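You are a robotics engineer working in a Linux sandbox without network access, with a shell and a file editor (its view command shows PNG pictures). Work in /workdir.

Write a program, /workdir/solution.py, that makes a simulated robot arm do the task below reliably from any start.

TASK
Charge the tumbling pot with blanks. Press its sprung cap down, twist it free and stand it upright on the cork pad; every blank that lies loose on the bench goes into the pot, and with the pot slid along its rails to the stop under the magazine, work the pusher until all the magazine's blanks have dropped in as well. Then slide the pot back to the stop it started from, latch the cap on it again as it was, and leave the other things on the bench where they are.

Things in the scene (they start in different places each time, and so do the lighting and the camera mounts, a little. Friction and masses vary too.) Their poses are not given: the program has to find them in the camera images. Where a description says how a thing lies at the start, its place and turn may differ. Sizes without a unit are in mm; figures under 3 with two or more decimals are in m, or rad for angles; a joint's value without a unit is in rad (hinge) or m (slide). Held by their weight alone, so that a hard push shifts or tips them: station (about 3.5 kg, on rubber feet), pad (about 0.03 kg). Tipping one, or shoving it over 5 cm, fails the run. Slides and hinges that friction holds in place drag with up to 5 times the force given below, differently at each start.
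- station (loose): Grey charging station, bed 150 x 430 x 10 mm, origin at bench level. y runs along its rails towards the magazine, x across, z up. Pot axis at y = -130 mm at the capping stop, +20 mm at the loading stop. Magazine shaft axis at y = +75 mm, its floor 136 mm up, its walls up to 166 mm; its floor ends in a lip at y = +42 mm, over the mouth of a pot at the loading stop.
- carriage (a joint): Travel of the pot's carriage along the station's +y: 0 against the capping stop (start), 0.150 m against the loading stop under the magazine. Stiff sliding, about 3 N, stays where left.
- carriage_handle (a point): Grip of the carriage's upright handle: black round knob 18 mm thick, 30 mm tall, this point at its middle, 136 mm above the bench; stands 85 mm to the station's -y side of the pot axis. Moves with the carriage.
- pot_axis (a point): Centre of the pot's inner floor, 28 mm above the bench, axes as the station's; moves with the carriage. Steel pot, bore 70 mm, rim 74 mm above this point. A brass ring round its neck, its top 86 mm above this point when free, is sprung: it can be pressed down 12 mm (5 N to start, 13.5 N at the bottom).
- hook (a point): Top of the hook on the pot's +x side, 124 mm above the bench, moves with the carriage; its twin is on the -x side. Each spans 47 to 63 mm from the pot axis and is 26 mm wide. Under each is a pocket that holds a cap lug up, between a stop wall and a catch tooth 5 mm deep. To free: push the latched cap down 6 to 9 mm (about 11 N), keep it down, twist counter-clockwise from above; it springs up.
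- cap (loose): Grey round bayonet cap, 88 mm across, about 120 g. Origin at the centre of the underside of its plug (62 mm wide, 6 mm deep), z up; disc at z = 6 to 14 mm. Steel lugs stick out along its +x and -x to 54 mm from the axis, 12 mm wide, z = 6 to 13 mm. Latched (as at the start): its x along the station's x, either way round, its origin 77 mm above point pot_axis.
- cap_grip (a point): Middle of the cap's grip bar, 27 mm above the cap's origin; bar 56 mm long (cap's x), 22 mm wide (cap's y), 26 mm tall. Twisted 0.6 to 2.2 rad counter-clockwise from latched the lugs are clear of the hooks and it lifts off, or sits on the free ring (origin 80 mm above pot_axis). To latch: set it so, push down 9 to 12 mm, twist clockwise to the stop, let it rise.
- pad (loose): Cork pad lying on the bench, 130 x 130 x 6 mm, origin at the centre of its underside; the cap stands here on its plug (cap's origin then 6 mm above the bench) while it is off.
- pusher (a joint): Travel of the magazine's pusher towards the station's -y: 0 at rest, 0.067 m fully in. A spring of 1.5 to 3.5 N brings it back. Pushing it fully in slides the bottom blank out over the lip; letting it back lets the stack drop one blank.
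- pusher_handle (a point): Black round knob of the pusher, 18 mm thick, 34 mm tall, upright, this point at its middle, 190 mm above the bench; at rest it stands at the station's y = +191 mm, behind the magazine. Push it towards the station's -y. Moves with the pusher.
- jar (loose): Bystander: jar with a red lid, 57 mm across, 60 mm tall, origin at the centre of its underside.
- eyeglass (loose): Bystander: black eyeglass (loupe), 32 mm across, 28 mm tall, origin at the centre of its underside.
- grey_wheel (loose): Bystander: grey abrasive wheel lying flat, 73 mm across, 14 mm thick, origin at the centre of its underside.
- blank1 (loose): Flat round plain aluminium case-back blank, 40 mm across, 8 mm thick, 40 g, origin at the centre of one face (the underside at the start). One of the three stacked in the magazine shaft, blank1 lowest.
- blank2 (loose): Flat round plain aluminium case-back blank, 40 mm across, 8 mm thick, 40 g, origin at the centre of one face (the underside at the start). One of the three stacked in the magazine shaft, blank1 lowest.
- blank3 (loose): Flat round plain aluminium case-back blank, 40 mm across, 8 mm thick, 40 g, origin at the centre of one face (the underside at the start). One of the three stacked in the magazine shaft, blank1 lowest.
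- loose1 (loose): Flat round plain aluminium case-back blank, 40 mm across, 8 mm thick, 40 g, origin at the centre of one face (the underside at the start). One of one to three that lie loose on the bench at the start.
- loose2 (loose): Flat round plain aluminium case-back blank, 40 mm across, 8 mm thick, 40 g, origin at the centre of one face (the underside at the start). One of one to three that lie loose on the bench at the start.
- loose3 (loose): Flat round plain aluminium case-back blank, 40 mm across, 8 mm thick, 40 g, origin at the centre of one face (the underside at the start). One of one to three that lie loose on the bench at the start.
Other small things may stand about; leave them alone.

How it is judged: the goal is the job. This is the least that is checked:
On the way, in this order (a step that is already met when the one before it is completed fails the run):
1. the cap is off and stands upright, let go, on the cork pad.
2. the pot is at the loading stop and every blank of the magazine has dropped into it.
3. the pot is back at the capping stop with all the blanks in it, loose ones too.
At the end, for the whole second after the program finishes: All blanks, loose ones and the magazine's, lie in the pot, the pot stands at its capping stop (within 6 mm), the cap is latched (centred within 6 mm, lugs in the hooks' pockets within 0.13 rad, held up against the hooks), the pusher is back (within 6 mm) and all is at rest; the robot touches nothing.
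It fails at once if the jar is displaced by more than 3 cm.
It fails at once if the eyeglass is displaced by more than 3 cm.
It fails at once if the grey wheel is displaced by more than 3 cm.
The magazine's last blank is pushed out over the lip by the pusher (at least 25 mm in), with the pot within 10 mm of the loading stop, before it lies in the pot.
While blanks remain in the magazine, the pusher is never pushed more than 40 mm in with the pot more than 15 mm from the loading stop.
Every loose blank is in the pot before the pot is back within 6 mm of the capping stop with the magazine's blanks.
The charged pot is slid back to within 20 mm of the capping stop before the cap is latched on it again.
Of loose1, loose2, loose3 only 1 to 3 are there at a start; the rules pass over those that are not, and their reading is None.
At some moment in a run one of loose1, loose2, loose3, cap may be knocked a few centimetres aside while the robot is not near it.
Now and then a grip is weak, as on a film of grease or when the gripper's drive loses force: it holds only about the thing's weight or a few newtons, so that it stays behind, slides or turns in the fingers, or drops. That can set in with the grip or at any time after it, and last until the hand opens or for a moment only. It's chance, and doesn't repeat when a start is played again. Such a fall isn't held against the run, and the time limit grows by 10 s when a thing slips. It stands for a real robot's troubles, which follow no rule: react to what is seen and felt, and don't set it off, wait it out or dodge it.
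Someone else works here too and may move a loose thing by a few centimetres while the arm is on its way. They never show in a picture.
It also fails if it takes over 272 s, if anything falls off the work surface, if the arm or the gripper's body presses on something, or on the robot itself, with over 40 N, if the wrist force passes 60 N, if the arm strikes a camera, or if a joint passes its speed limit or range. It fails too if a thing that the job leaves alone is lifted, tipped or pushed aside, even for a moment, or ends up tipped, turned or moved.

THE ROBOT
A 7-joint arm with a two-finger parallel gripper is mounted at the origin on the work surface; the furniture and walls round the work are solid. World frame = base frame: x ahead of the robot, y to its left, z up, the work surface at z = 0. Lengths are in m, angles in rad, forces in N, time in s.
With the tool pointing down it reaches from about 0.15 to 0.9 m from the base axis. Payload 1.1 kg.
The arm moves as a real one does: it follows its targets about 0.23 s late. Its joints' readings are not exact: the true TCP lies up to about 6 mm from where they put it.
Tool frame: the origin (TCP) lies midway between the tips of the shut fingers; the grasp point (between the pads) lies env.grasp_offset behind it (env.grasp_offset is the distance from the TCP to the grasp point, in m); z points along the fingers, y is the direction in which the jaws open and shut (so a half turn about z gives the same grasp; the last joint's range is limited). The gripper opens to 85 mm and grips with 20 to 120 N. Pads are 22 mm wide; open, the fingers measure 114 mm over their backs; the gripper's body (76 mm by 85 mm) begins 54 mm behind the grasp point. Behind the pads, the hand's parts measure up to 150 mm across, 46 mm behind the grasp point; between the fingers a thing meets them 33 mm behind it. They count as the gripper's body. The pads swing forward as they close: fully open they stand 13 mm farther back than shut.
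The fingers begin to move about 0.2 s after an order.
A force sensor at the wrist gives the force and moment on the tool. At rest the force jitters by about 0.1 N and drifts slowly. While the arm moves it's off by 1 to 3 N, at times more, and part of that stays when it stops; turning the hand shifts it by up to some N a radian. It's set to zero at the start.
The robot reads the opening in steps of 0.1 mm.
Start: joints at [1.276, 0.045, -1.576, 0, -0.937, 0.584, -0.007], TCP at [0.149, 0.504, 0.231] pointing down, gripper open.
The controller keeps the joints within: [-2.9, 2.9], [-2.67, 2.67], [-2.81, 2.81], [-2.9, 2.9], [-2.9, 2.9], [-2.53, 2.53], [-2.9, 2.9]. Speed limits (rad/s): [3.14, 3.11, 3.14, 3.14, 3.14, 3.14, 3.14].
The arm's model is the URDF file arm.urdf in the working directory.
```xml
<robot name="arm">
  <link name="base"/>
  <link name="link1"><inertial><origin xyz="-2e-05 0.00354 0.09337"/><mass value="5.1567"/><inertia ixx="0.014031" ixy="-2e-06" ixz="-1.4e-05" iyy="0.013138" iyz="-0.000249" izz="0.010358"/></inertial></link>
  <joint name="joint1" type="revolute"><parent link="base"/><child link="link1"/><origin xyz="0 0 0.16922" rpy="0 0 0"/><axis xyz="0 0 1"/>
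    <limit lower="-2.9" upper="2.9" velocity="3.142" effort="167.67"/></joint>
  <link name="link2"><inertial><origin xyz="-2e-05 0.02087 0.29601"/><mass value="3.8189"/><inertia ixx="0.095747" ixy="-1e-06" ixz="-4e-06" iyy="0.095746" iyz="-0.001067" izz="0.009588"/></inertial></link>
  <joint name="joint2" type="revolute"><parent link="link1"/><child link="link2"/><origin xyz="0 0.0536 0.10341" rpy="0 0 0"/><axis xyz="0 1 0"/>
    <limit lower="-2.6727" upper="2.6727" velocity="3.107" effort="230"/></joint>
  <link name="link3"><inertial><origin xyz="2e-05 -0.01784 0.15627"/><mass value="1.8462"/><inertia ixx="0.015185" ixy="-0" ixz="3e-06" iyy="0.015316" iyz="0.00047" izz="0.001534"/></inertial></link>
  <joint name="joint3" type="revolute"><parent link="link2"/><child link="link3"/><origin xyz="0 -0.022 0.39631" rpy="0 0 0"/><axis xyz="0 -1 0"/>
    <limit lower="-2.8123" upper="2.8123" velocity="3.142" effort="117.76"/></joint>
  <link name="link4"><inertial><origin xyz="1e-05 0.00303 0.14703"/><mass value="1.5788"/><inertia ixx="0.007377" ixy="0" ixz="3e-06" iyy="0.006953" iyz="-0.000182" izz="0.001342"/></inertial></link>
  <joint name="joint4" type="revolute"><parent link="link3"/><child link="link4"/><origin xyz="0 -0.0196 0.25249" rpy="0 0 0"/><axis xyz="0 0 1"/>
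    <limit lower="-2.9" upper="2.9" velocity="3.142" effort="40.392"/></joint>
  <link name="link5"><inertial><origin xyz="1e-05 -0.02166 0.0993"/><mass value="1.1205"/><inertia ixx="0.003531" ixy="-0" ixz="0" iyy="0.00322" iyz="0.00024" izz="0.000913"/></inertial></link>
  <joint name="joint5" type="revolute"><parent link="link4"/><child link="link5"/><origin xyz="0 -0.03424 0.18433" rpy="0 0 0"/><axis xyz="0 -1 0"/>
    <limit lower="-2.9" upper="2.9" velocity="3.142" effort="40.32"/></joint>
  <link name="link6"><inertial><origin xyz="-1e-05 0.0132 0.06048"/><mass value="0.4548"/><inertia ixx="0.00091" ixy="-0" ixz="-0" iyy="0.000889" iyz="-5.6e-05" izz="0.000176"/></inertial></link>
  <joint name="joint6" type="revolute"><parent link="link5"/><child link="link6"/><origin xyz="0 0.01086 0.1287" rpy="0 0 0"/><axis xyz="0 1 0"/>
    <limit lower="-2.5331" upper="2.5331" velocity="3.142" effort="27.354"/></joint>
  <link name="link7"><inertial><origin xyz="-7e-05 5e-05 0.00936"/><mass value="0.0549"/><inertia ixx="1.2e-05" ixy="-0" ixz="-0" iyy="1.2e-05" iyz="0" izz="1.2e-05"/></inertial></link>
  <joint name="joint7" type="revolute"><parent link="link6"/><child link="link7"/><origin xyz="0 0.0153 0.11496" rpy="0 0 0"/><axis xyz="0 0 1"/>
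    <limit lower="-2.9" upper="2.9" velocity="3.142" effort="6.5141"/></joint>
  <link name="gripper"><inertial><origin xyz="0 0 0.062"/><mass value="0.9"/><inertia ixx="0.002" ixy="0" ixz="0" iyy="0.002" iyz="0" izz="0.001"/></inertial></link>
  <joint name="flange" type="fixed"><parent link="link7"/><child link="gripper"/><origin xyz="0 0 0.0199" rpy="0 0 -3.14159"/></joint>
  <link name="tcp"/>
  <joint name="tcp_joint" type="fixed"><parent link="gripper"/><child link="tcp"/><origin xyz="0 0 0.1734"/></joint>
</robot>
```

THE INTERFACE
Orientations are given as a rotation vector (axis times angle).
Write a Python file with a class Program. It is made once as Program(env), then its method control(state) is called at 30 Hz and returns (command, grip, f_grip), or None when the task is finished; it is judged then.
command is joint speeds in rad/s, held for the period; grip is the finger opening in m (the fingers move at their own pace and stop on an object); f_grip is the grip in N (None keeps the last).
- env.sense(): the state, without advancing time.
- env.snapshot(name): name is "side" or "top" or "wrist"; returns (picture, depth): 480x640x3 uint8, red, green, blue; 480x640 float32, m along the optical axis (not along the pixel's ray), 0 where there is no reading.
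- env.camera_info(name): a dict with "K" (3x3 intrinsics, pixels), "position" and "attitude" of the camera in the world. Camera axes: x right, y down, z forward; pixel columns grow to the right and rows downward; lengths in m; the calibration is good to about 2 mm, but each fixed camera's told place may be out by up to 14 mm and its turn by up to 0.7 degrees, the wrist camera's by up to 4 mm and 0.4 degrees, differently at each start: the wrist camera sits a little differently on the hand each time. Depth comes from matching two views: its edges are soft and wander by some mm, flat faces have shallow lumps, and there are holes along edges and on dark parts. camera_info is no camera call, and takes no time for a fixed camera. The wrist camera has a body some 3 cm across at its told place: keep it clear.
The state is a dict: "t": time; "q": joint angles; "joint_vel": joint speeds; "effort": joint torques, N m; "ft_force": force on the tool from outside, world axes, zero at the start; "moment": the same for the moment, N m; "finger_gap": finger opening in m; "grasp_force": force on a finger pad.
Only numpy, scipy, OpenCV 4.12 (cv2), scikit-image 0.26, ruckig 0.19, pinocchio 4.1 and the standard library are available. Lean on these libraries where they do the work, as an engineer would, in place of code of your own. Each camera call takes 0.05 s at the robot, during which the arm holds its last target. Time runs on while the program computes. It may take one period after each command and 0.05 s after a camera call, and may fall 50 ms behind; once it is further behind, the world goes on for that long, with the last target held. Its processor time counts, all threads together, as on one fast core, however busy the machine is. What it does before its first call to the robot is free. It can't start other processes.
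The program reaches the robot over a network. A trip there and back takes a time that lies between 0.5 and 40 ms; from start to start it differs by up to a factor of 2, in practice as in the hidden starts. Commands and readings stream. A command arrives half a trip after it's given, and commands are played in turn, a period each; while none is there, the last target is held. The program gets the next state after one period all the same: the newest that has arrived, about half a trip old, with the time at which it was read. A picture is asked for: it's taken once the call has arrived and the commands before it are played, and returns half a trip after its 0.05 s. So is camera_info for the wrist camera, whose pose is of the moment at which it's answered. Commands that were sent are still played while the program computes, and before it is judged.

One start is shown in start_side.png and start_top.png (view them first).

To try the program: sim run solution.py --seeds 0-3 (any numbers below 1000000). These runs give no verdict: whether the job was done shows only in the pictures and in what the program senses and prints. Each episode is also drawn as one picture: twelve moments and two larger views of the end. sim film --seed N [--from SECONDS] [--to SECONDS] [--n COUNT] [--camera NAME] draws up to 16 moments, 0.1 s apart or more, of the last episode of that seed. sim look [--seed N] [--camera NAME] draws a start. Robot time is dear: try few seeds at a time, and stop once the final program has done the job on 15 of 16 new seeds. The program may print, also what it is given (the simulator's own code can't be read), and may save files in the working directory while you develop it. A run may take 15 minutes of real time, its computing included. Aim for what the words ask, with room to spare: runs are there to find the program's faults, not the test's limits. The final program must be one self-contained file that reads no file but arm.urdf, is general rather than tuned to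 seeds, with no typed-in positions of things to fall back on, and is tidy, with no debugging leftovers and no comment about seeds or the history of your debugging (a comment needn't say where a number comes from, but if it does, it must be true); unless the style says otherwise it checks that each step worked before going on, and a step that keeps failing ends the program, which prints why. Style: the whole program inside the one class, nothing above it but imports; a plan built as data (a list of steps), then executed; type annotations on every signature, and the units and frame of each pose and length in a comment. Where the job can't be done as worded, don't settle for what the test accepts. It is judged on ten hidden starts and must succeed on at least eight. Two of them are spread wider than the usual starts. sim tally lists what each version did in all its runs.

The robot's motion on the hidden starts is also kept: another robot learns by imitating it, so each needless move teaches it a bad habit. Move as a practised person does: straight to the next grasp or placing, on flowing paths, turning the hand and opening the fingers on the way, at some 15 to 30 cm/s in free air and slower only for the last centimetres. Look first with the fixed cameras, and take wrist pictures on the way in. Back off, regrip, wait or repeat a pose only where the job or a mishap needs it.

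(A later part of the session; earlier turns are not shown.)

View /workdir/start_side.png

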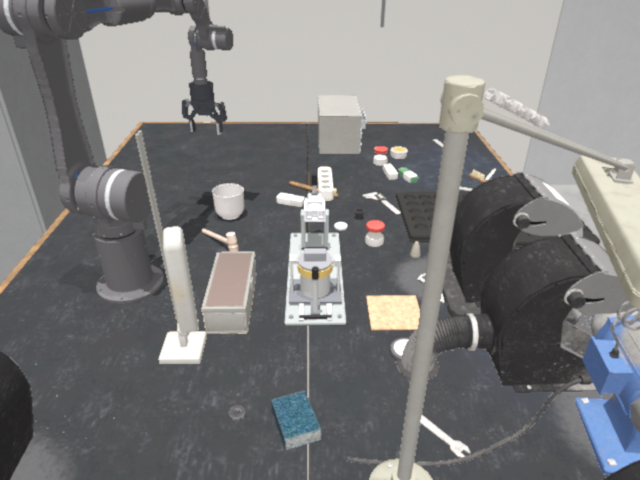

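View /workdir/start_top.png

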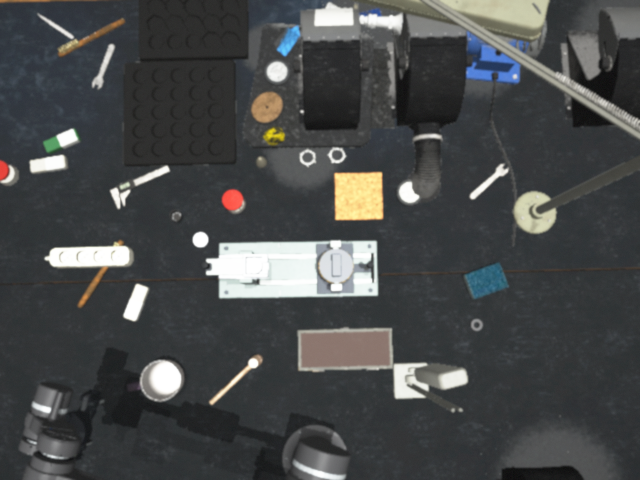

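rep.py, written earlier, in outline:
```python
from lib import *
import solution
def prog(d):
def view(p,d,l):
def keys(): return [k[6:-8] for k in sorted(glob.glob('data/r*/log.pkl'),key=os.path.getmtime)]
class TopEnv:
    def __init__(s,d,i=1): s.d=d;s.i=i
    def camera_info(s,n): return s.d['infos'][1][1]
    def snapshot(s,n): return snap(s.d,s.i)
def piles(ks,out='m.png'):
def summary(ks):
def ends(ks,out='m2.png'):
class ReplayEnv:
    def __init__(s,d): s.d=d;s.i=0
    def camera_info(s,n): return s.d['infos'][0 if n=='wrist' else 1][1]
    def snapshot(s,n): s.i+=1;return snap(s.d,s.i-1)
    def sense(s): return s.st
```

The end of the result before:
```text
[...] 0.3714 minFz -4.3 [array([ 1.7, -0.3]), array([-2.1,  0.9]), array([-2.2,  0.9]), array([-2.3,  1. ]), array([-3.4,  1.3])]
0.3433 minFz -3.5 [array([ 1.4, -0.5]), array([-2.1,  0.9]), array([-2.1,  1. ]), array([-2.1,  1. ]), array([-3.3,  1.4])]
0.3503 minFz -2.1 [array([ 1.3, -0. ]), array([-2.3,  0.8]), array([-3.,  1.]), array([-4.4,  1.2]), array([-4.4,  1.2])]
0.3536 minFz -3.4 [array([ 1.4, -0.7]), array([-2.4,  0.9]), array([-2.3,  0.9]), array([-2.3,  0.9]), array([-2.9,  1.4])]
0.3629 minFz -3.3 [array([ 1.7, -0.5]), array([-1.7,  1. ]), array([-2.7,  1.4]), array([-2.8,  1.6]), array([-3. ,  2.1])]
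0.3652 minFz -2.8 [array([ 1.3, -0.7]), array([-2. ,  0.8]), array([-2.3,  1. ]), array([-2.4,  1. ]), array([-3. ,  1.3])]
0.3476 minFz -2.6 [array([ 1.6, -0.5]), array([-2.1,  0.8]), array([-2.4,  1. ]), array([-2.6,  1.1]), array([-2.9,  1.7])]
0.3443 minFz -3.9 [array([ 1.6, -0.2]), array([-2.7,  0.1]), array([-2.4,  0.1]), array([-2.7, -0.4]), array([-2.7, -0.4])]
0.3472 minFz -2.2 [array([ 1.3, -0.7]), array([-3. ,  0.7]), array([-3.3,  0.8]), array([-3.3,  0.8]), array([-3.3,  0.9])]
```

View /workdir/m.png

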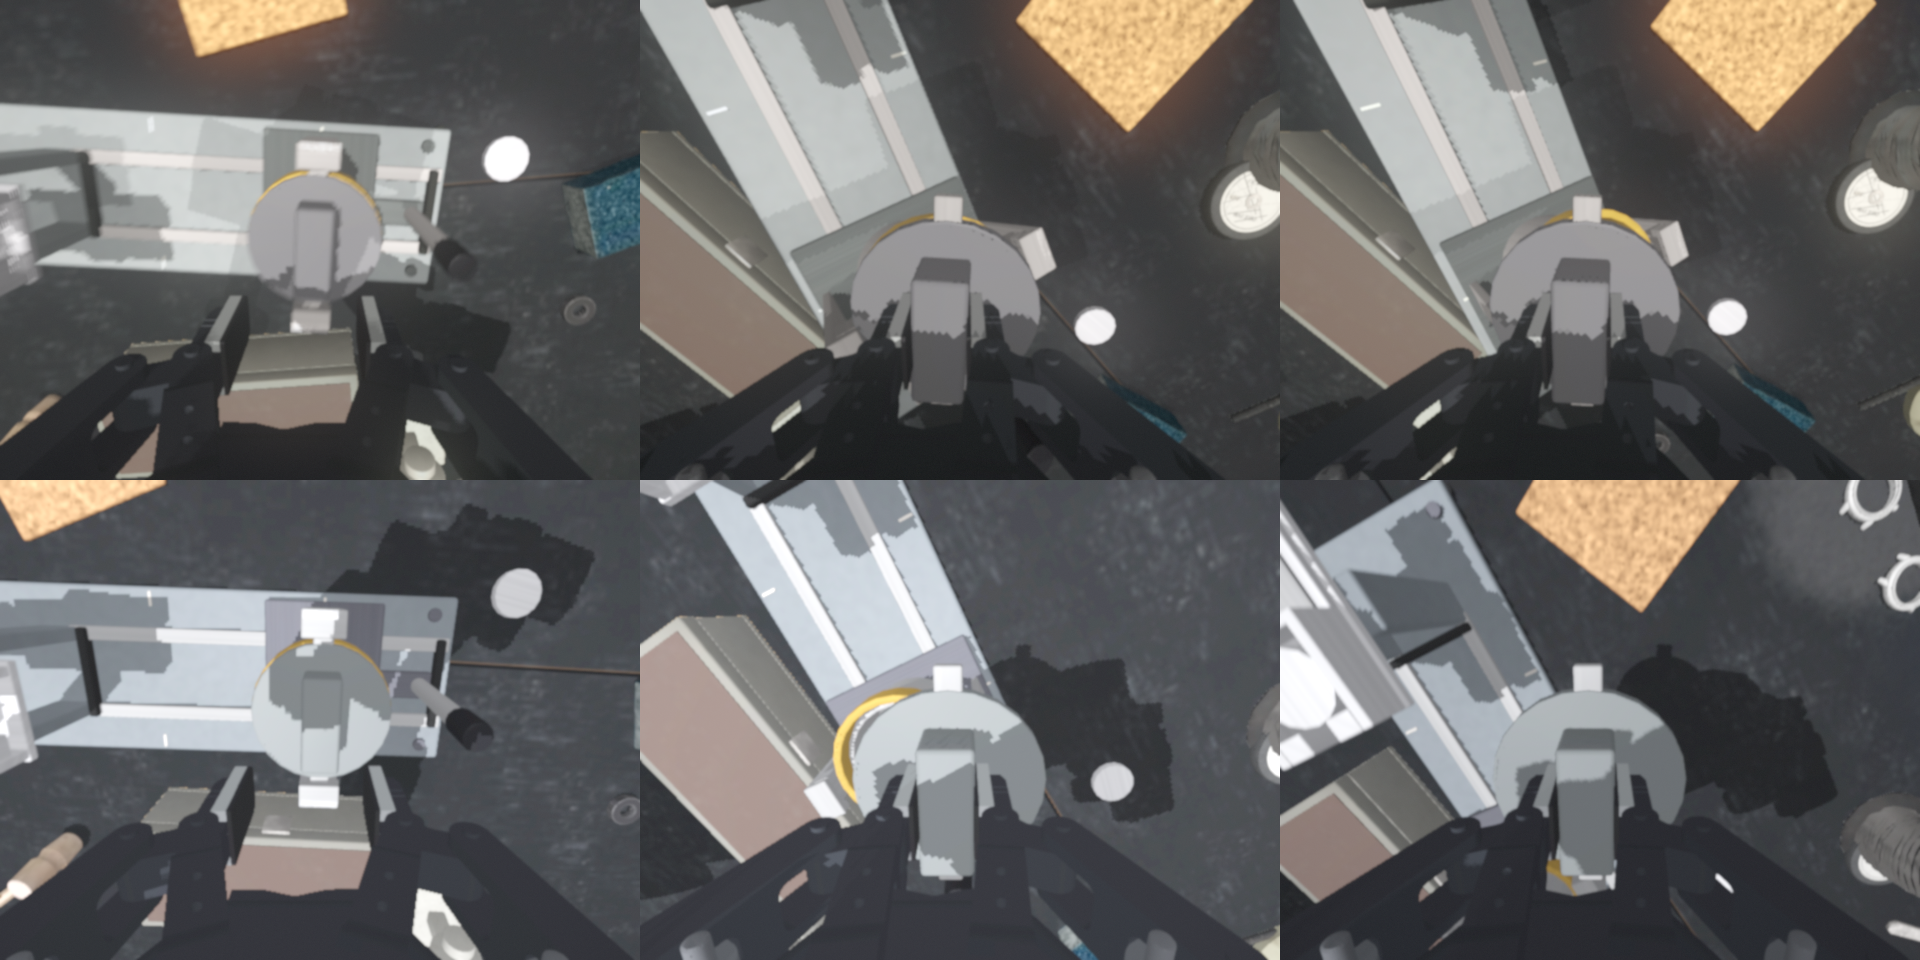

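```bash
cd /workdir && cat > tr.py <<'E'
from rep import *
def tr(k,t0,t1,step=2):
    d=load(k);q=d['log'][0][0]['q'].copy();i=0
    for st,R,P,c,b in d['log']:
        q=q+c[0]/30;i+=1
        if t0<=st['t']<=t1 and i%step==0:
            C=fk(q)[:3,3];print('%.2f'%st['t'],'h ref %.1f cmd %.1f meas %.1f'%((R[2]-b)*1e3,(C[2]-b)*1e3,(P[2]-b)*1e3),'trim',((C-R[:3])[:2]*1e3).round(1),'err',((P-R)[:2]*1e3).round(1),'lean %.3f yaw %.2f'%(P[4],P[3]),'F',st['ft_force'].round(1),'M',st['moment'].round(2),'%.1f %.0f'%(st['finger_gap']*1e3,st['grasp_force']))
if __name__=='__main__':
  for k in ('0.3676','0.3413'):
    d=load(k);ev=[(round(t,1),n) for t,n in d['events']];tw=[t for t,n in ev if n=='twist_cap']
    tr(k,tw[0]+.9,tw[0]+1.8);print();te=[t for t,n in ev if n=='release'][-1];tr(k,tw[-1]-1.2,tw[-1],3);print();tr(k,te-.9,te+.4);print()
  summary(keys()[1:12]+keys()[-4:])
E
python3 tr.py
```

```text
6.00 h ref 108.2 cmd 109.6 meas 111.1 trim [-3.7  1.3] err [ 1.3 -0.4] lean -0.004 yaw 0.66 F [ 0.5  0.4 19.4] M [ 0.19  0.2  -0.18] 20.9 65
6.07 h ref 108.2 cmd 109.7 meas 111.1 trim [-3.9  1.4] err [ 1.1 -0.4] lean -0.004 yaw 0.73 F [ 1.3  1.2 18.5] M [ 0.18  0.18 -0.19] 20.9 65
6.13 h ref 108.2 cmd 109.8 meas 111.1 trim [-4.   1.4] err [ 0.9 -0.3] lean -0.003 yaw 0.79 F [ 0.8  1.4 17.4] M [ 0.17  0.17 -0.17] 20.9 65
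6.20 h ref 108.2 cmd 109.8 meas 111.2 trim [-4.1  1.4] err [ 0.7 -0.3] lean -0.003 yaw 0.83 F [ 1.3  1.8 17.9] M [ 0.16  0.14 -0.16] 20.9 65
6.27 h ref 108.2 cmd 109.8 meas 111.2 trim [-4.1  1.4] err [ 0.6 -0.2] lean -0.003 yaw 0.85 F [ 1.1  0.9 17.2] M [ 0.13  0.1  -0.17] 20.9 65
6.33 h ref 108.6 cmd 111.5 meas 111.2 trim [-4.1  1.4] err [ 0.5 -0.2] lean -0.003 yaw 0.86 F [ 0.8  0.7 16.8] M [ 0.12  0.09 -0.15] 20.9 65
6.40 h ref 110.7 cmd 117.9 meas 111.2 trim [-4.1  1.4] err [ 0.4 -0.2] lean -0.003 yaw 0.87 F [ 1.6  0.2 16.1] M [ 0.12  0.05 -0.14] 20.9 65
6.47 h ref 116.4 cmd 129.3 meas 111.3 trim [-3.4  1.2] err [ 0.4 -0.2] lean -0.003 yaw 0.87 F [ 0.8  0.1 11.1] M [ 0.01  0.06 -0.09] 20.9 64
6.53 h ref 126.1 cmd 144.3 meas 112.1 trim [-2.9  1. ] err [ 0.3 -0.2] lean -0.004 yaw 0.87 F [ 3.  -0.2 10.4] M [-0.07 -0.18 -0.04] 20.9 64
6.60 h ref 138.6 cmd 159.5 meas 114.8 trim [-2.5  0.9] err [-0.8  0.1] lean -0.003 yaw 0.87 F [2.5 0.1 7.5] M [-0.16 -0.28 -0.  ] 20.9 63
6.67 h ref 152.1 cmd 173.0 meas 121.4 trim [-2.1  0.7] err [-2.3  0.5] lean -0.001 yaw 0.87 F [ 1.5 -0.4  2.8] M [-0.17 -0.32  0.01] 20.9 63
6.73 h ref 164.8 cmd 182.9 meas 131.4 trim [-1.5  0.6] err [-2.5  0.6] lean -0.000 yaw 0.87 F [ 3.   2.1 -3.1] M [-0.09 -0.7  -0.  ] 20.9 62
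6.80 h ref 174.7 cmd 187.4 meas 144.0 trim [1.3 0.7] err [-5.   0.9] lean 0.002 yaw 0.87 F [-1.4  2.1 -2.8] M [ 0.02  0.07 -0.01] 20.9 62
6.87 h ref 180.8 cmd 187.4 meas 157.6 trim [6.4 0.8] err [-7.4  0.5] lean 0.002 yaw 0.87 F [-0.1  0.8 -1.9] M [0.04 0.   0.01] 20.9 62

51.10 h ref 151.3 cmd 137.3 meas 176.2 trim [-0.  0.] err [2.1 0.3] lean -0.002 yaw 0.87 F [ 0.1  0.1 -0.2] M [ 0.02  0.01 -0.  ] 20.9 61
51.20 h ref 140.1 cmd 132.3 meas 162.5 trim [-0.  0.] err [ 1.8 -0.1] lean -0.002 yaw 0.87 F [ 0.7  1.  -2.1] M [ 0.01 -0.01 -0.  ] 20.9 61
51.30 h ref 134.7 cmd 130.7 meas 147.9 trim [-0.  0.] err [0.4 0.1] lean -0.000 yaw 0.87 F [-0.1  2.  -2.4] M [ 0.02  0.02 -0.01] 20.9 61
51.40 h ref 130.7 cmd 126.7 meas 138.8 trim [-0.  0.] err [-0.3  0.1] lean 0.001 yaw 0.87 F [ 0.2  0.6 -1.6] M [ 0.02  0.   -0.01] 20.9 61
51.50 h ref 127.1 cmd 124.7 meas 134.1 trim [-0.  0.] err [ 0.3 -0.1] lean 0.000 yaw 0.87 F [ 0.1  0.7 -0.8] M [-0.   -0.01  0.  ] 20.9 61
51.60 h ref 125.8 cmd 124.7 meas 130.3 trim [-0.1  0. ] err [ 0.7 -0.3] lean -0.000 yaw 0.87 F [ 0.7  0.2 -1.5] M [ 0.01 -0.03 -0.  ] 20.9 61
51.70 h ref 123.3 cmd 119.8 meas 127.7 trim [-0.2  0.1] err [ 0.5 -0.2] lean -0.000 yaw 0.87 F [-0.1  0.5 -1.8] M [ 0.01 -0.    0.  ] 20.9 61
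51.80 h ref 119.8 cmd 116.3 meas 125.8 trim [-0.3  0.2] err [ 0.7 -0.3] lean -0.001 yaw 0.87 F [ 0.5  0.  -0.5] M [-0.01 -0.02  0.01] 20.9 61
51.90 h ref 116.3 cmd 112.8 meas 123.2 trim [-0.5  0.2] err [ 0.8 -0.3] lean -0.001 yaw 0.87 F [-0.6  0.8  5.2] M [0.05 0.16 0.02] 20.9 62
52.00 h ref 112.8 cmd 109.4 meas 120.0 trim [-0.7  0.3] err [ 0.8 -0.3] lean -0.001 yaw 0.87 F [-0.9  1.   6.7] M [0.07 0.22 0.02] 20.9 62
52.10 h ref 110.5 cmd 109.6 meas 116.8 trim [-0.8  0.4] err [ 0.8 -0.3] lean -0.001 yaw 0.87 F [-1.4  0.7  9.4] M [ 0.1   0.29 -0.  ] 20.9 63
52.20 h ref 109.8 cmd 109.0 meas 114.1 trim [-1.   0.4] err [ 0.8 -0.3] lean -0.001 yaw 0.87 F [-0.9  1.  10.3] M [0.11 0.32 0.01] 20.9 63
52.30 h ref 110.4 cmd 110.4 meas 113.0 trim [-1.1  0.5] err [ 0.8 -0.3] lean -0.001 yaw 0.87 F [-2.3  0.8 16.9] M [0.15 0.45 0.02] 20.9 64

53.40 h ref 110.4 cmd 112.4 meas 113.0 trim [-3.9  1.5] err [ 0.4 -0.2] lean -0.006 yaw -0.06 F [ 1.   0.4 15.9] M [ 0.06 -0.03  0.15] 20.9 64
53.47 h ref 110.4 cmd 112.4 meas 113.0 trim [-3.9  1.5] err [ 0.3 -0.2] lean -0.006 yaw -0.08 F [ 1.5  0.6 15.5] M [ 0.03 -0.04  0.13] 20.9 64
53.53 h ref 110.4 cmd 112.5 meas 113.0 trim [-3.9  1.6] err [ 0.1 -0.2] lean -0.006 yaw -0.10 F [ 0.8  0.6 15.3] M [ 0.02 -0.06  0.14] 20.9 64
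53.60 h ref 110.4 cmd 112.5 meas 113.0 trim [-4.   1.6] err [ 0.  -0.1] lean -0.006 yaw -0.11 F [ 1.3  1.3 15. ] M [ 0.03 -0.02  0.13] 20.9 64
53.67 h ref 110.4 cmd 112.5 meas 113.0 trim [-3.9  1.6] err [-0.1 -0.1] lean -0.006 yaw -0.13 F [ 0.5  0.4 14.2] M [ 0.05 -0.01  0.14] 20.9 64
53.73 h ref 110.4 cmd 112.5 meas 113.0 trim [-3.9  1.6] err [-0.1 -0.1] lean -0.006 yaw -0.15 F [ 0.9  1.4 13.3] M [0.07 0.02 0.15] 20.9 64
53.80 h ref 110.4 cmd 112.5 meas 113.0 trim [-3.9  1.6] err [-0.2 -0.1] lean -0.006 yaw -0.16 F [ 0.2  1.3 13.2] M [0.06 0.05 0.12] 20.9 64
53.87 h ref 110.4 cmd 112.6 meas 113.0 trim [-3.9  1.6] err [-0.2 -0.1] lean -0.006 yaw -0.18 F [ 0.   0.9 13.8] M [0.07 0.06 0.13] 20.9 64
53.93 h ref 110.5 cmd 113.0 meas 113.0 trim [-3.9  1.6] err [-0.2  0. ] lean -0.006 yaw -0.19 F [ 2.   4.1 13.7] M [ 0.64 -0.12  0.71] 20.9 65
54.00 h ref 111.5 cmd 116.5 meas 113.0 trim [-3.9  1.6] err [-0.2  0. ] lean -0.006 yaw -0.21 F [ 1.4  4.3 14.1] M [ 0.68 -0.11  1.32] 20.9 68
54.07 h ref 113.9 cmd 120.1 meas 113.0 trim [-3.9  1.6] err [-0.2  0. ] lean -0.006 yaw -0.21 F [ 1.6  4.3 12. ] M [ 0.67 -0.15  1.35] 20.9 68
54.13 h ref 116.6 cmd 122.7 meas 113.2 trim [-3.9  1.6] err [-0.2  0. ] lean -0.006 yaw -0.20 F [0.5 4.1 7.5] M [ 0.72 -0.06  0.96] 20.9 65
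54.20 h ref 119.2 cmd 124.8 meas 114.1 trim [-3.9  1.6] err [-0.2  0. ] lean -0.007 yaw -0.19 F [2.6 4.3 7.7] M [ 0.68 -0.29  0.49] 20.9 63
54.27 h ref 120.7 cmd 123.7 meas 115.4 trim [-3.9  1.6] err [-0.4  0.1] lean -0.008 yaw -0.18 F [4.1 3.2 8.6] M [ 0.48 -0.5   0.19] 20.9 63
54.33 h ref 120.8 cmd 122.8 meas 117.2 trim [-3.5  1.5] err [-0.9  0.1] lean -0.007 yaw -0.18 F [3.2 1.6 8. ] M [ 0.17 -0.37  0.03] 20.9 63
54.40 h ref 120.8 cmd 122.5 meas 118.8 trim [-3.   1.3] err [-1.1  0.2] lean -0.007 yaw -0.18 F [2.6 0.3 7.6] M [ 0.06 -0.3  -0.06] 20.9 63
54.47 h ref 120.8 cmd 122.2 meas 119.3 trim [-2.5  1.1] err [-1.2  0.2] lean -0.007 yaw -0.18 F [2.4 0.6 7.1] M [ 0.04 -0.3  -0.06] 20.9 63
54.53 h ref 120.8 cmd 122.0 meas 119.4 trim [-2.2  0.9] err [-1.3  0.2] lean -0.006 yaw -0.18 F [1.1 0.5 4.9] M [-0.12 -0.13 -0.02] 23.4 2
54.60 h ref 121.1 cmd 123.5 meas 119.5 trim [-1.8  0.8] err [-1.7  0.3] lean -0.005 yaw -0.18 F [0.6 0.5 5.9] M [-0.11 -0.04 -0.01] 33.0 3
54.67 h ref 123.3 cmd 129.8 meas 119.6 trim [-1.5  0.6] err [-1.7  0.3] lean -0.004 yaw -0.18 F [0.2 0.6 4.2] M [-0.09  0.02 -0.  ] 42.9 2

5.83 h ref 108.9 cmd 110.3 meas 112.3 trim [-4.4 -0.1] err [1.3 0.1] lean -0.006 yaw 0.65 F [ 0.4  1.  20.2] M [ 0.37  0.34 -0.17] 20.9 66
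5.89 h ref 108.9 cmd 110.5 meas 112.3 trim [-4.6 -0.1] err [1.  0.1] lean -0.006 yaw 0.72 F [-0.3  1.5 19.3] M [ 0.37  0.34 -0.14] 20.9 65
5.96 h ref 108.9 cmd 110.6 meas 112.3 trim [-4.7 -0.1] err [0.8 0.1] lean -0.006 yaw 0.78 F [ 1.2  1.7 20. ] M [ 0.37  0.31 -0.17] 20.9 65
6.03 h ref 108.9 cmd 110.7 meas 112.3 trim [-4.7 -0.1] err [0.6 0.1] lean -0.005 yaw 0.82 F [ 1.2  2.1 18.8] M [ 0.36  0.3  -0.15] 20.9 65
6.09 h ref 108.9 cmd 110.7 meas 112.3 trim [-4.7 -0.1] err [0.5 0.1] lean -0.005 yaw 0.84 F [ 0.6  1.3 17.9] M [ 0.37  0.27 -0.14] 20.9 65
6.16 h ref 108.9 cmd 111.0 meas 112.3 trim [-4.7 -0.1] err [0.4 0.1] lean -0.005 yaw 0.85 F [ 1.1  1.  17.5] M [ 0.35  0.24 -0.14] 20.9 65
6.22 h ref 109.9 cmd 114.9 meas 112.3 trim [-4.7 -0.1] err [0.3 0.1] lean -0.005 yaw 0.86 F [ 1.5  1.1 16.6] M [ 0.37  0.19 -0.13] 20.9 65
6.29 h ref 113.7 cmd 123.9 meas 112.4 trim [-4.4 -0.1] err [0.2 0.1] lean -0.005 yaw 0.86 F [ 1.5  1.1 14.3] M [ 0.3   0.16 -0.11] 20.9 64
6.36 h ref 121.4 cmd 137.4 meas 112.6 trim [-3.7 -0.1] err [0.2 0.1] lean -0.006 yaw 0.86 F [ 1.2  0.9 10.8] M [ 0.24  0.07 -0.08] 20.9 64
6.42 h ref 132.7 cmd 152.8 meas 114.0 trim [-3.1 -0.1] err [-0.2  0. ] lean -0.006 yaw 0.86 F [ 2.6 -0.2 10.1] M [ 0.06 -0.14 -0.01] 20.9 64
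6.49 h ref 146.0 cmd 167.5 meas 118.2 trim [-2.6 -0.1] err [-2.1  0. ] lean -0.003 yaw 0.86 F [ 1.8 -0.2  6.7] M [ 0.01 -0.24  0.01] 20.9 63
6.56 h ref 159.4 cmd 179.4 meas 126.4 trim [-2.2 -0.1] err [-2.7  0. ] lean -0.001 yaw 0.86 F [ 3.7 -0.6 -2.7] M [-0.08 -0.65  0.01] 20.9 62
6.62 h ref 171.0 cmd 186.8 meas 137.8 trim [-1.7 -1.3] err [-3.3  0.3] lean 0.001 yaw 0.86 F [ 1.6 -1.4 -1.1] M [-0.   -0.08  0.  ] 20.9 62
6.69 h ref 179.1 cmd 188.9 meas 151.3 trim [-0.7 -5. ] err [-4.8  2.1] lean 0.004 yaw 0.86 F [-0.9  0.8  1.2] M [-0.    0.05  0.01] 20.9 62

48.43 h ref 157.1 cmd 141.8 meas 179.9 trim [-0.  0.] err [ 0.5 -1.3] lean -0.001 yaw 0.86 F [-0.9 -0.5 -0.8] M [0.02 0.05 0.01] 21.0 61
48.53 h ref 143.4 cmd 132.4 meas 168.9 trim [-0.  0.] err [ 1.3 -1. ] lean -0.004 yaw 0.86 F [ 0.2  0.3 -1.3] M [ 0.01 -0.01  0.  ] 21.0 61
48.63 h ref 136.0 cmd 131.2 meas 153.4 trim [-0.  0.] err [ 0.5 -0.8] lean -0.002 yaw 0.86 F [-0.7  0.2 -1.3] M [-0.01  0.01 -0.  ] 21.0 61
48.73 h ref 131.9 cmd 127.9 meas 141.3 trim [-0.  0.] err [-0.5 -0.6] lean 0.001 yaw 0.86 F [-0.9 -1.3 -1.4] M [-0.01  0.02  0.01] 21.0 61
48.83 h ref 127.9 cmd 124.2 meas 135.3 trim [-0.  0.] err [-0.2 -0.4] lean 0.001 yaw 0.86 F [-0.3 -0.6 -1.3] M [-0.    0.02  0.  ] 21.0 61
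48.93 h ref 125.5 cmd 123.8 meas 131.5 trim [-0.  0.] err [ 0.6 -0.3] lean -0.001 yaw 0.86 F [ 0.2  0.4 -0.9] M [ 0.   -0.01 -0.02] 21.0 61
49.03 h ref 122.8 cmd 119.3 meas 128.1 trim [-0.2  0.1] err [ 0.6 -0.2] lean -0.001 yaw 0.86 F [ 0.8 -0.8 -1.1] M [-0.02 -0.    0.01] 21.0 61
49.13 h ref 119.3 cmd 115.8 meas 125.5 trim [-0.3  0.1] err [ 0.7 -0.1] lean -0.001 yaw 0.86 F [ 0.8 -0.1 -0.8] M [0.   0.01 0.  ] 21.0 61
49.23 h ref 115.8 cmd 112.3 meas 122.9 trim [-0.5  0.1] err [ 0.7 -0.1] lean -0.001 yaw 0.86 F [-1.3 -0.4  4.4] M [-0.02  0.26  0.02] 21.0 62
49.33 h ref 112.3 cmd 108.9 meas 119.8 trim [-0.6  0.1] err [ 0.7 -0.1] lean -0.001 yaw 0.86 F [-2.2  0.1  6.9] M [-0.    0.37  0.01] 21.0 63
49.43 h ref 110.0 cmd 109.0 meas 116.6 trim [-0.8  0.2] err [ 0.7 -0.1] lean -0.001 yaw 0.86 F [-1.4  0.2  8.6] M [-0.01  0.44  0.01] 21.0 63
49.53 h ref 109.3 cmd 108.5 meas 114.0 trim [-0.9  0.2] err [ 0.7 -0.1] lean -0.002 yaw 0.86 F [-2.  -0.1 11.3] M [-0.01  0.47  0.01] 21.0 63

50.70 h ref 109.9 cmd 111.9 meas 112.8 trim [-4.1  0.2] err [0.8 0. ] lean -0.007 yaw -0.06 F [ 0.7 -0.7 17.9] M [-0.09  0.2   0.13] 21.0 64
50.77 h ref 109.9 cmd 112.0 meas 112.8 trim [-4.2  0.2] err [0.6 0. ] lean -0.007 yaw -0.08 F [ 1.6 -0.7 17. ] M [-0.09  0.17  0.11] 21.0 64
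50.83 h ref 109.9 cmd 112.0 meas 112.8 trim [-4.2  0.2] err [0.4 0. ] lean -0.007 yaw -0.10 F [ 1.2 -0.6 16.3] M [-0.11  0.12  0.12] 21.0 64
50.90 h ref 109.9 cmd 112.1 meas 112.8 trim [-4.3  0.2] err [0.3 0. ] lean -0.007 yaw -0.12 F [ 1.3 -0.7 16.4] M [-0.11  0.11  0.11] 21.0 64
50.97 h ref 109.9 cmd 112.2 meas 112.9 trim [-4.3  0.2] err [0.1 0. ] lean -0.007 yaw -0.13 F [ 1.6 -1.7 15.9] M [-0.1   0.14  0.1 ] 21.0 64
51.03 h ref 109.9 cmd 112.2 meas 112.9 trim [-4.3  0.2] err [0. 0.] lean -0.006 yaw -0.15 F [ 1.7 -1.2 15.7] M [-0.11  0.15  0.11] 21.0 64
51.10 h ref 109.9 cmd 112.3 meas 112.9 trim [-4.3  0.2] err [-0.1  0. ] lean -0.006 yaw -0.16 F [ 1.1 -0.5 15.3] M [-0.1   0.18  0.1 ] 21.0 64
51.17 h ref 109.9 cmd 112.3 meas 112.9 trim [-4.3  0.2] err [-0.1  0.1] lean -0.006 yaw -0.18 F [ 2.2  1.7 14.6] M [0.26 0.   0.45] 21.0 64
51.23 h ref 110.2 cmd 114.0 meas 112.9 trim [-4.3  0.2] err [-0.1  0.2] lean -0.006 yaw -0.19 F [ 2.9 -0.8 14.3] M [-0.14 -0.06  1.21] 21.0 66
51.30 h ref 112.1 cmd 118.3 meas 112.9 trim [-4.3  0.2] err [-0.1  0.2] lean -0.006 yaw -0.20 F [ 2.4 -1.4 13.4] M [-0.24 -0.1   1.55] 21.0 67
51.37 h ref 114.7 cmd 121.1 meas 112.9 trim [-4.3  0.2] err [-0.1  0.2] lean -0.007 yaw -0.20 F [ 2.4 -1.4  8.8] M [-0.22 -0.16  1.33] 21.0 65
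51.43 h ref 117.4 cmd 123.8 meas 113.4 trim [-4.3  0.2] err [-0.1  0.2] lean -0.007 yaw -0.19 F [ 1.3 -1.5  8.3] M [-0.18  0.16  0.79] 21.0 63
51.50 h ref 119.7 cmd 124.5 meas 114.5 trim [-4.3  0.2] err [-0.2  0.2] lean -0.008 yaw -0.18 F [ 2.4 -0.8  8.7] M [-0.17 -0.09  0.36] 21.0 63
51.57 h ref 120.4 cmd 123.0 meas 116.0 trim [-4.3  0.2] err [-0.6  0.3] lean -0.008 yaw -0.18 F [2.8 0.6 8.7] M [-0.02 -0.22  0.11] 21.0 63
51.63 h ref 120.4 cmd 122.5 meas 117.7 trim [-3.6  0.1] err [-1.2  0.3] lean -0.007 yaw -0.17 F [2.  1.3 7.7] M [ 0.1  -0.2  -0.01] 21.0 63
51.70 h ref 120.4 cmd 122.1 meas 118.7 trim [-3.1  0.1] err [-1.4  0.3] lean -0.007 yaw -0.17 F [2.3 0.9 6.9] M [ 0.04 -0.17 -0.05] 21.0 62
51.77 h ref 120.4 cmd 121.9 meas 118.9 trim [-2.6  0.1] err [-1.4  0.3] lean -0.006 yaw -0.17 F [ 2.4 -0.2  6.6] M [ 0.03 -0.15 -0.05] 21.0 62
51.83 h ref 120.5 cmd 122.0 meas 119.1 trim [-2.2  0.1] err [-1.6  0.3] lean -0.005 yaw -0.17 F [0.9 0.4 6.8] M [ 0.1  -0.07 -0.  ] 28.0 3
51.90 h ref 121.5 cmd 125.7 meas 119.3 trim [-1.9  0.1] err [-1.7  0.3] lean -0.005 yaw -0.17 F [0.9 0.6 6.2] M [ 0.09 -0.   -0.02] 38.0 3
51.97 h ref 125.3 cmd 134.7 meas 119.4 trim [-1.6  0.1] err [-1.7  0.3] lean -0.005 yaw -0.17 F [ 0.9 -0.3 -0.2] M [-0.01 -0.02 -0.03] 47.2 0

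0.3571_-0.0147 t 55.3 off [-2.2 -1.9] top 145.2 tilt 0.006 twist 0.005 car 0.9 fill 54 station moved [ 1.8 -2.5] ['0.8s h111.5', '0.8s h113.2']
0.3669_-0.0175 t 43.7 off [-0.4 -1.6] top 145.6 tilt 0.001 twist -0.011 car 1.3 fill 55 station moved [ 0.1 -1. ] ['0.7s h111.9', '0.8s h112.1']
0.3431_-0.0047 t 41.6 off [-0.8  1.6] top 145.9 tilt 0.002 twist 0.004 car 2.4 fill 53 station moved [ 2.8 -2.4] ['0.6s h112.4', '0.7s h113.2']
0.3413_-0.0202 t 52.5 off [ 0.3 -0.1] top 145.7 tilt 0.003 twist -0.051 car 1.8 fill 48 station moved [-0.4 -1.3] ['0.6s h112.3', '0.7s h112.8']
0.3631_0.0014 t 56.1 off [ 2.2 -2.3] top 145.4 tilt 0.010 twist 0.013 car 0.9 fill 56 station moved [ 2.2 -5.8] ['0.6s h112.0', '0.5s h118.4', '0.6s h112.3']
0.3446_-0.0075 t 49.9 off [-0.4 -0.1] top 144.8 tilt 0.007 twist -0.020 car 0.6 fill 41 station moved [ 0.3 -2.2] ['0.6s h111.7', '0.8s h112.9']
0.3739_0.0044 t 57.6 off [-1.3  0.3] top 145.8 tilt 0.002 twist -0.020 car 2.1 fill 48 station moved [-1.4 -2.5] ['0.6s h111.9', '0.7s h113.0']
0.3676_-0.0063 t 55.2 off [-1.   0.7] top 144.8 tilt 0.006 twist -0.049 car 0.9 fill 41 station moved [ 0.8 -2.2] ['0.7s h111.1', '0.8s h113.0']
0.3714_-0.0146 t 59.1 off [1.3 0.4] top 145.4 tilt 0.005 twist -0.028 car 1.4 fill 41 station moved [ 0.5 -1.2] ['0.6s h111.9', '0.7s h114.9']
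0.3433_-0.0049 t 45.8 off [-0.1  0.8] top 145.2 tilt 0.009 twist -0.026 car 0.6 fill 46 station moved [ 1.  -1.2] ['0.7s h111.6', '0.8s h114.0']
0.3503_-0.0120 t 48.5 off [-2.8 -0.6] top 144.7 tilt 0.002 twist -0.033 car 0.5 fill 41 station moved [-1.6  0.5] ['0.8s h111.0', '1.0s h114.9']
0.3443_0.0039 t 47.6 off [0.7 0.2] top 145.3 tilt 0.001 twist -0.047 car 1.1 fill 37 station moved [ 0.  -3.6] ['0.6s h111.6', '0.8s h112.3']
0.3472_-0.0068 t 49.8 off [0.2 0.4] top 145.6 tilt 0.003 twist -0.026 car 1.1 fill 33 station moved [ 0.3 -2.6] ['0.7s h111.7', '0.8s h112.6']
0.3253_0.0057 t 57.9 off [-1.  -0.4] top 145.1 tilt 0.003 twist -0.027 car 1.6 fill 41 station moved [-15.4  -3.8] ['0.8s h111.4', '0.9s h112.7']
0.3373_-0.0109 t 66.3 off [-0.1  2.3] top 145.4 tilt 0.001 twist 0.006 car 1.1 fill 48 station moved [-10.5 -21.1] ['0.7s h111.4', '0.7s h113.0']
```

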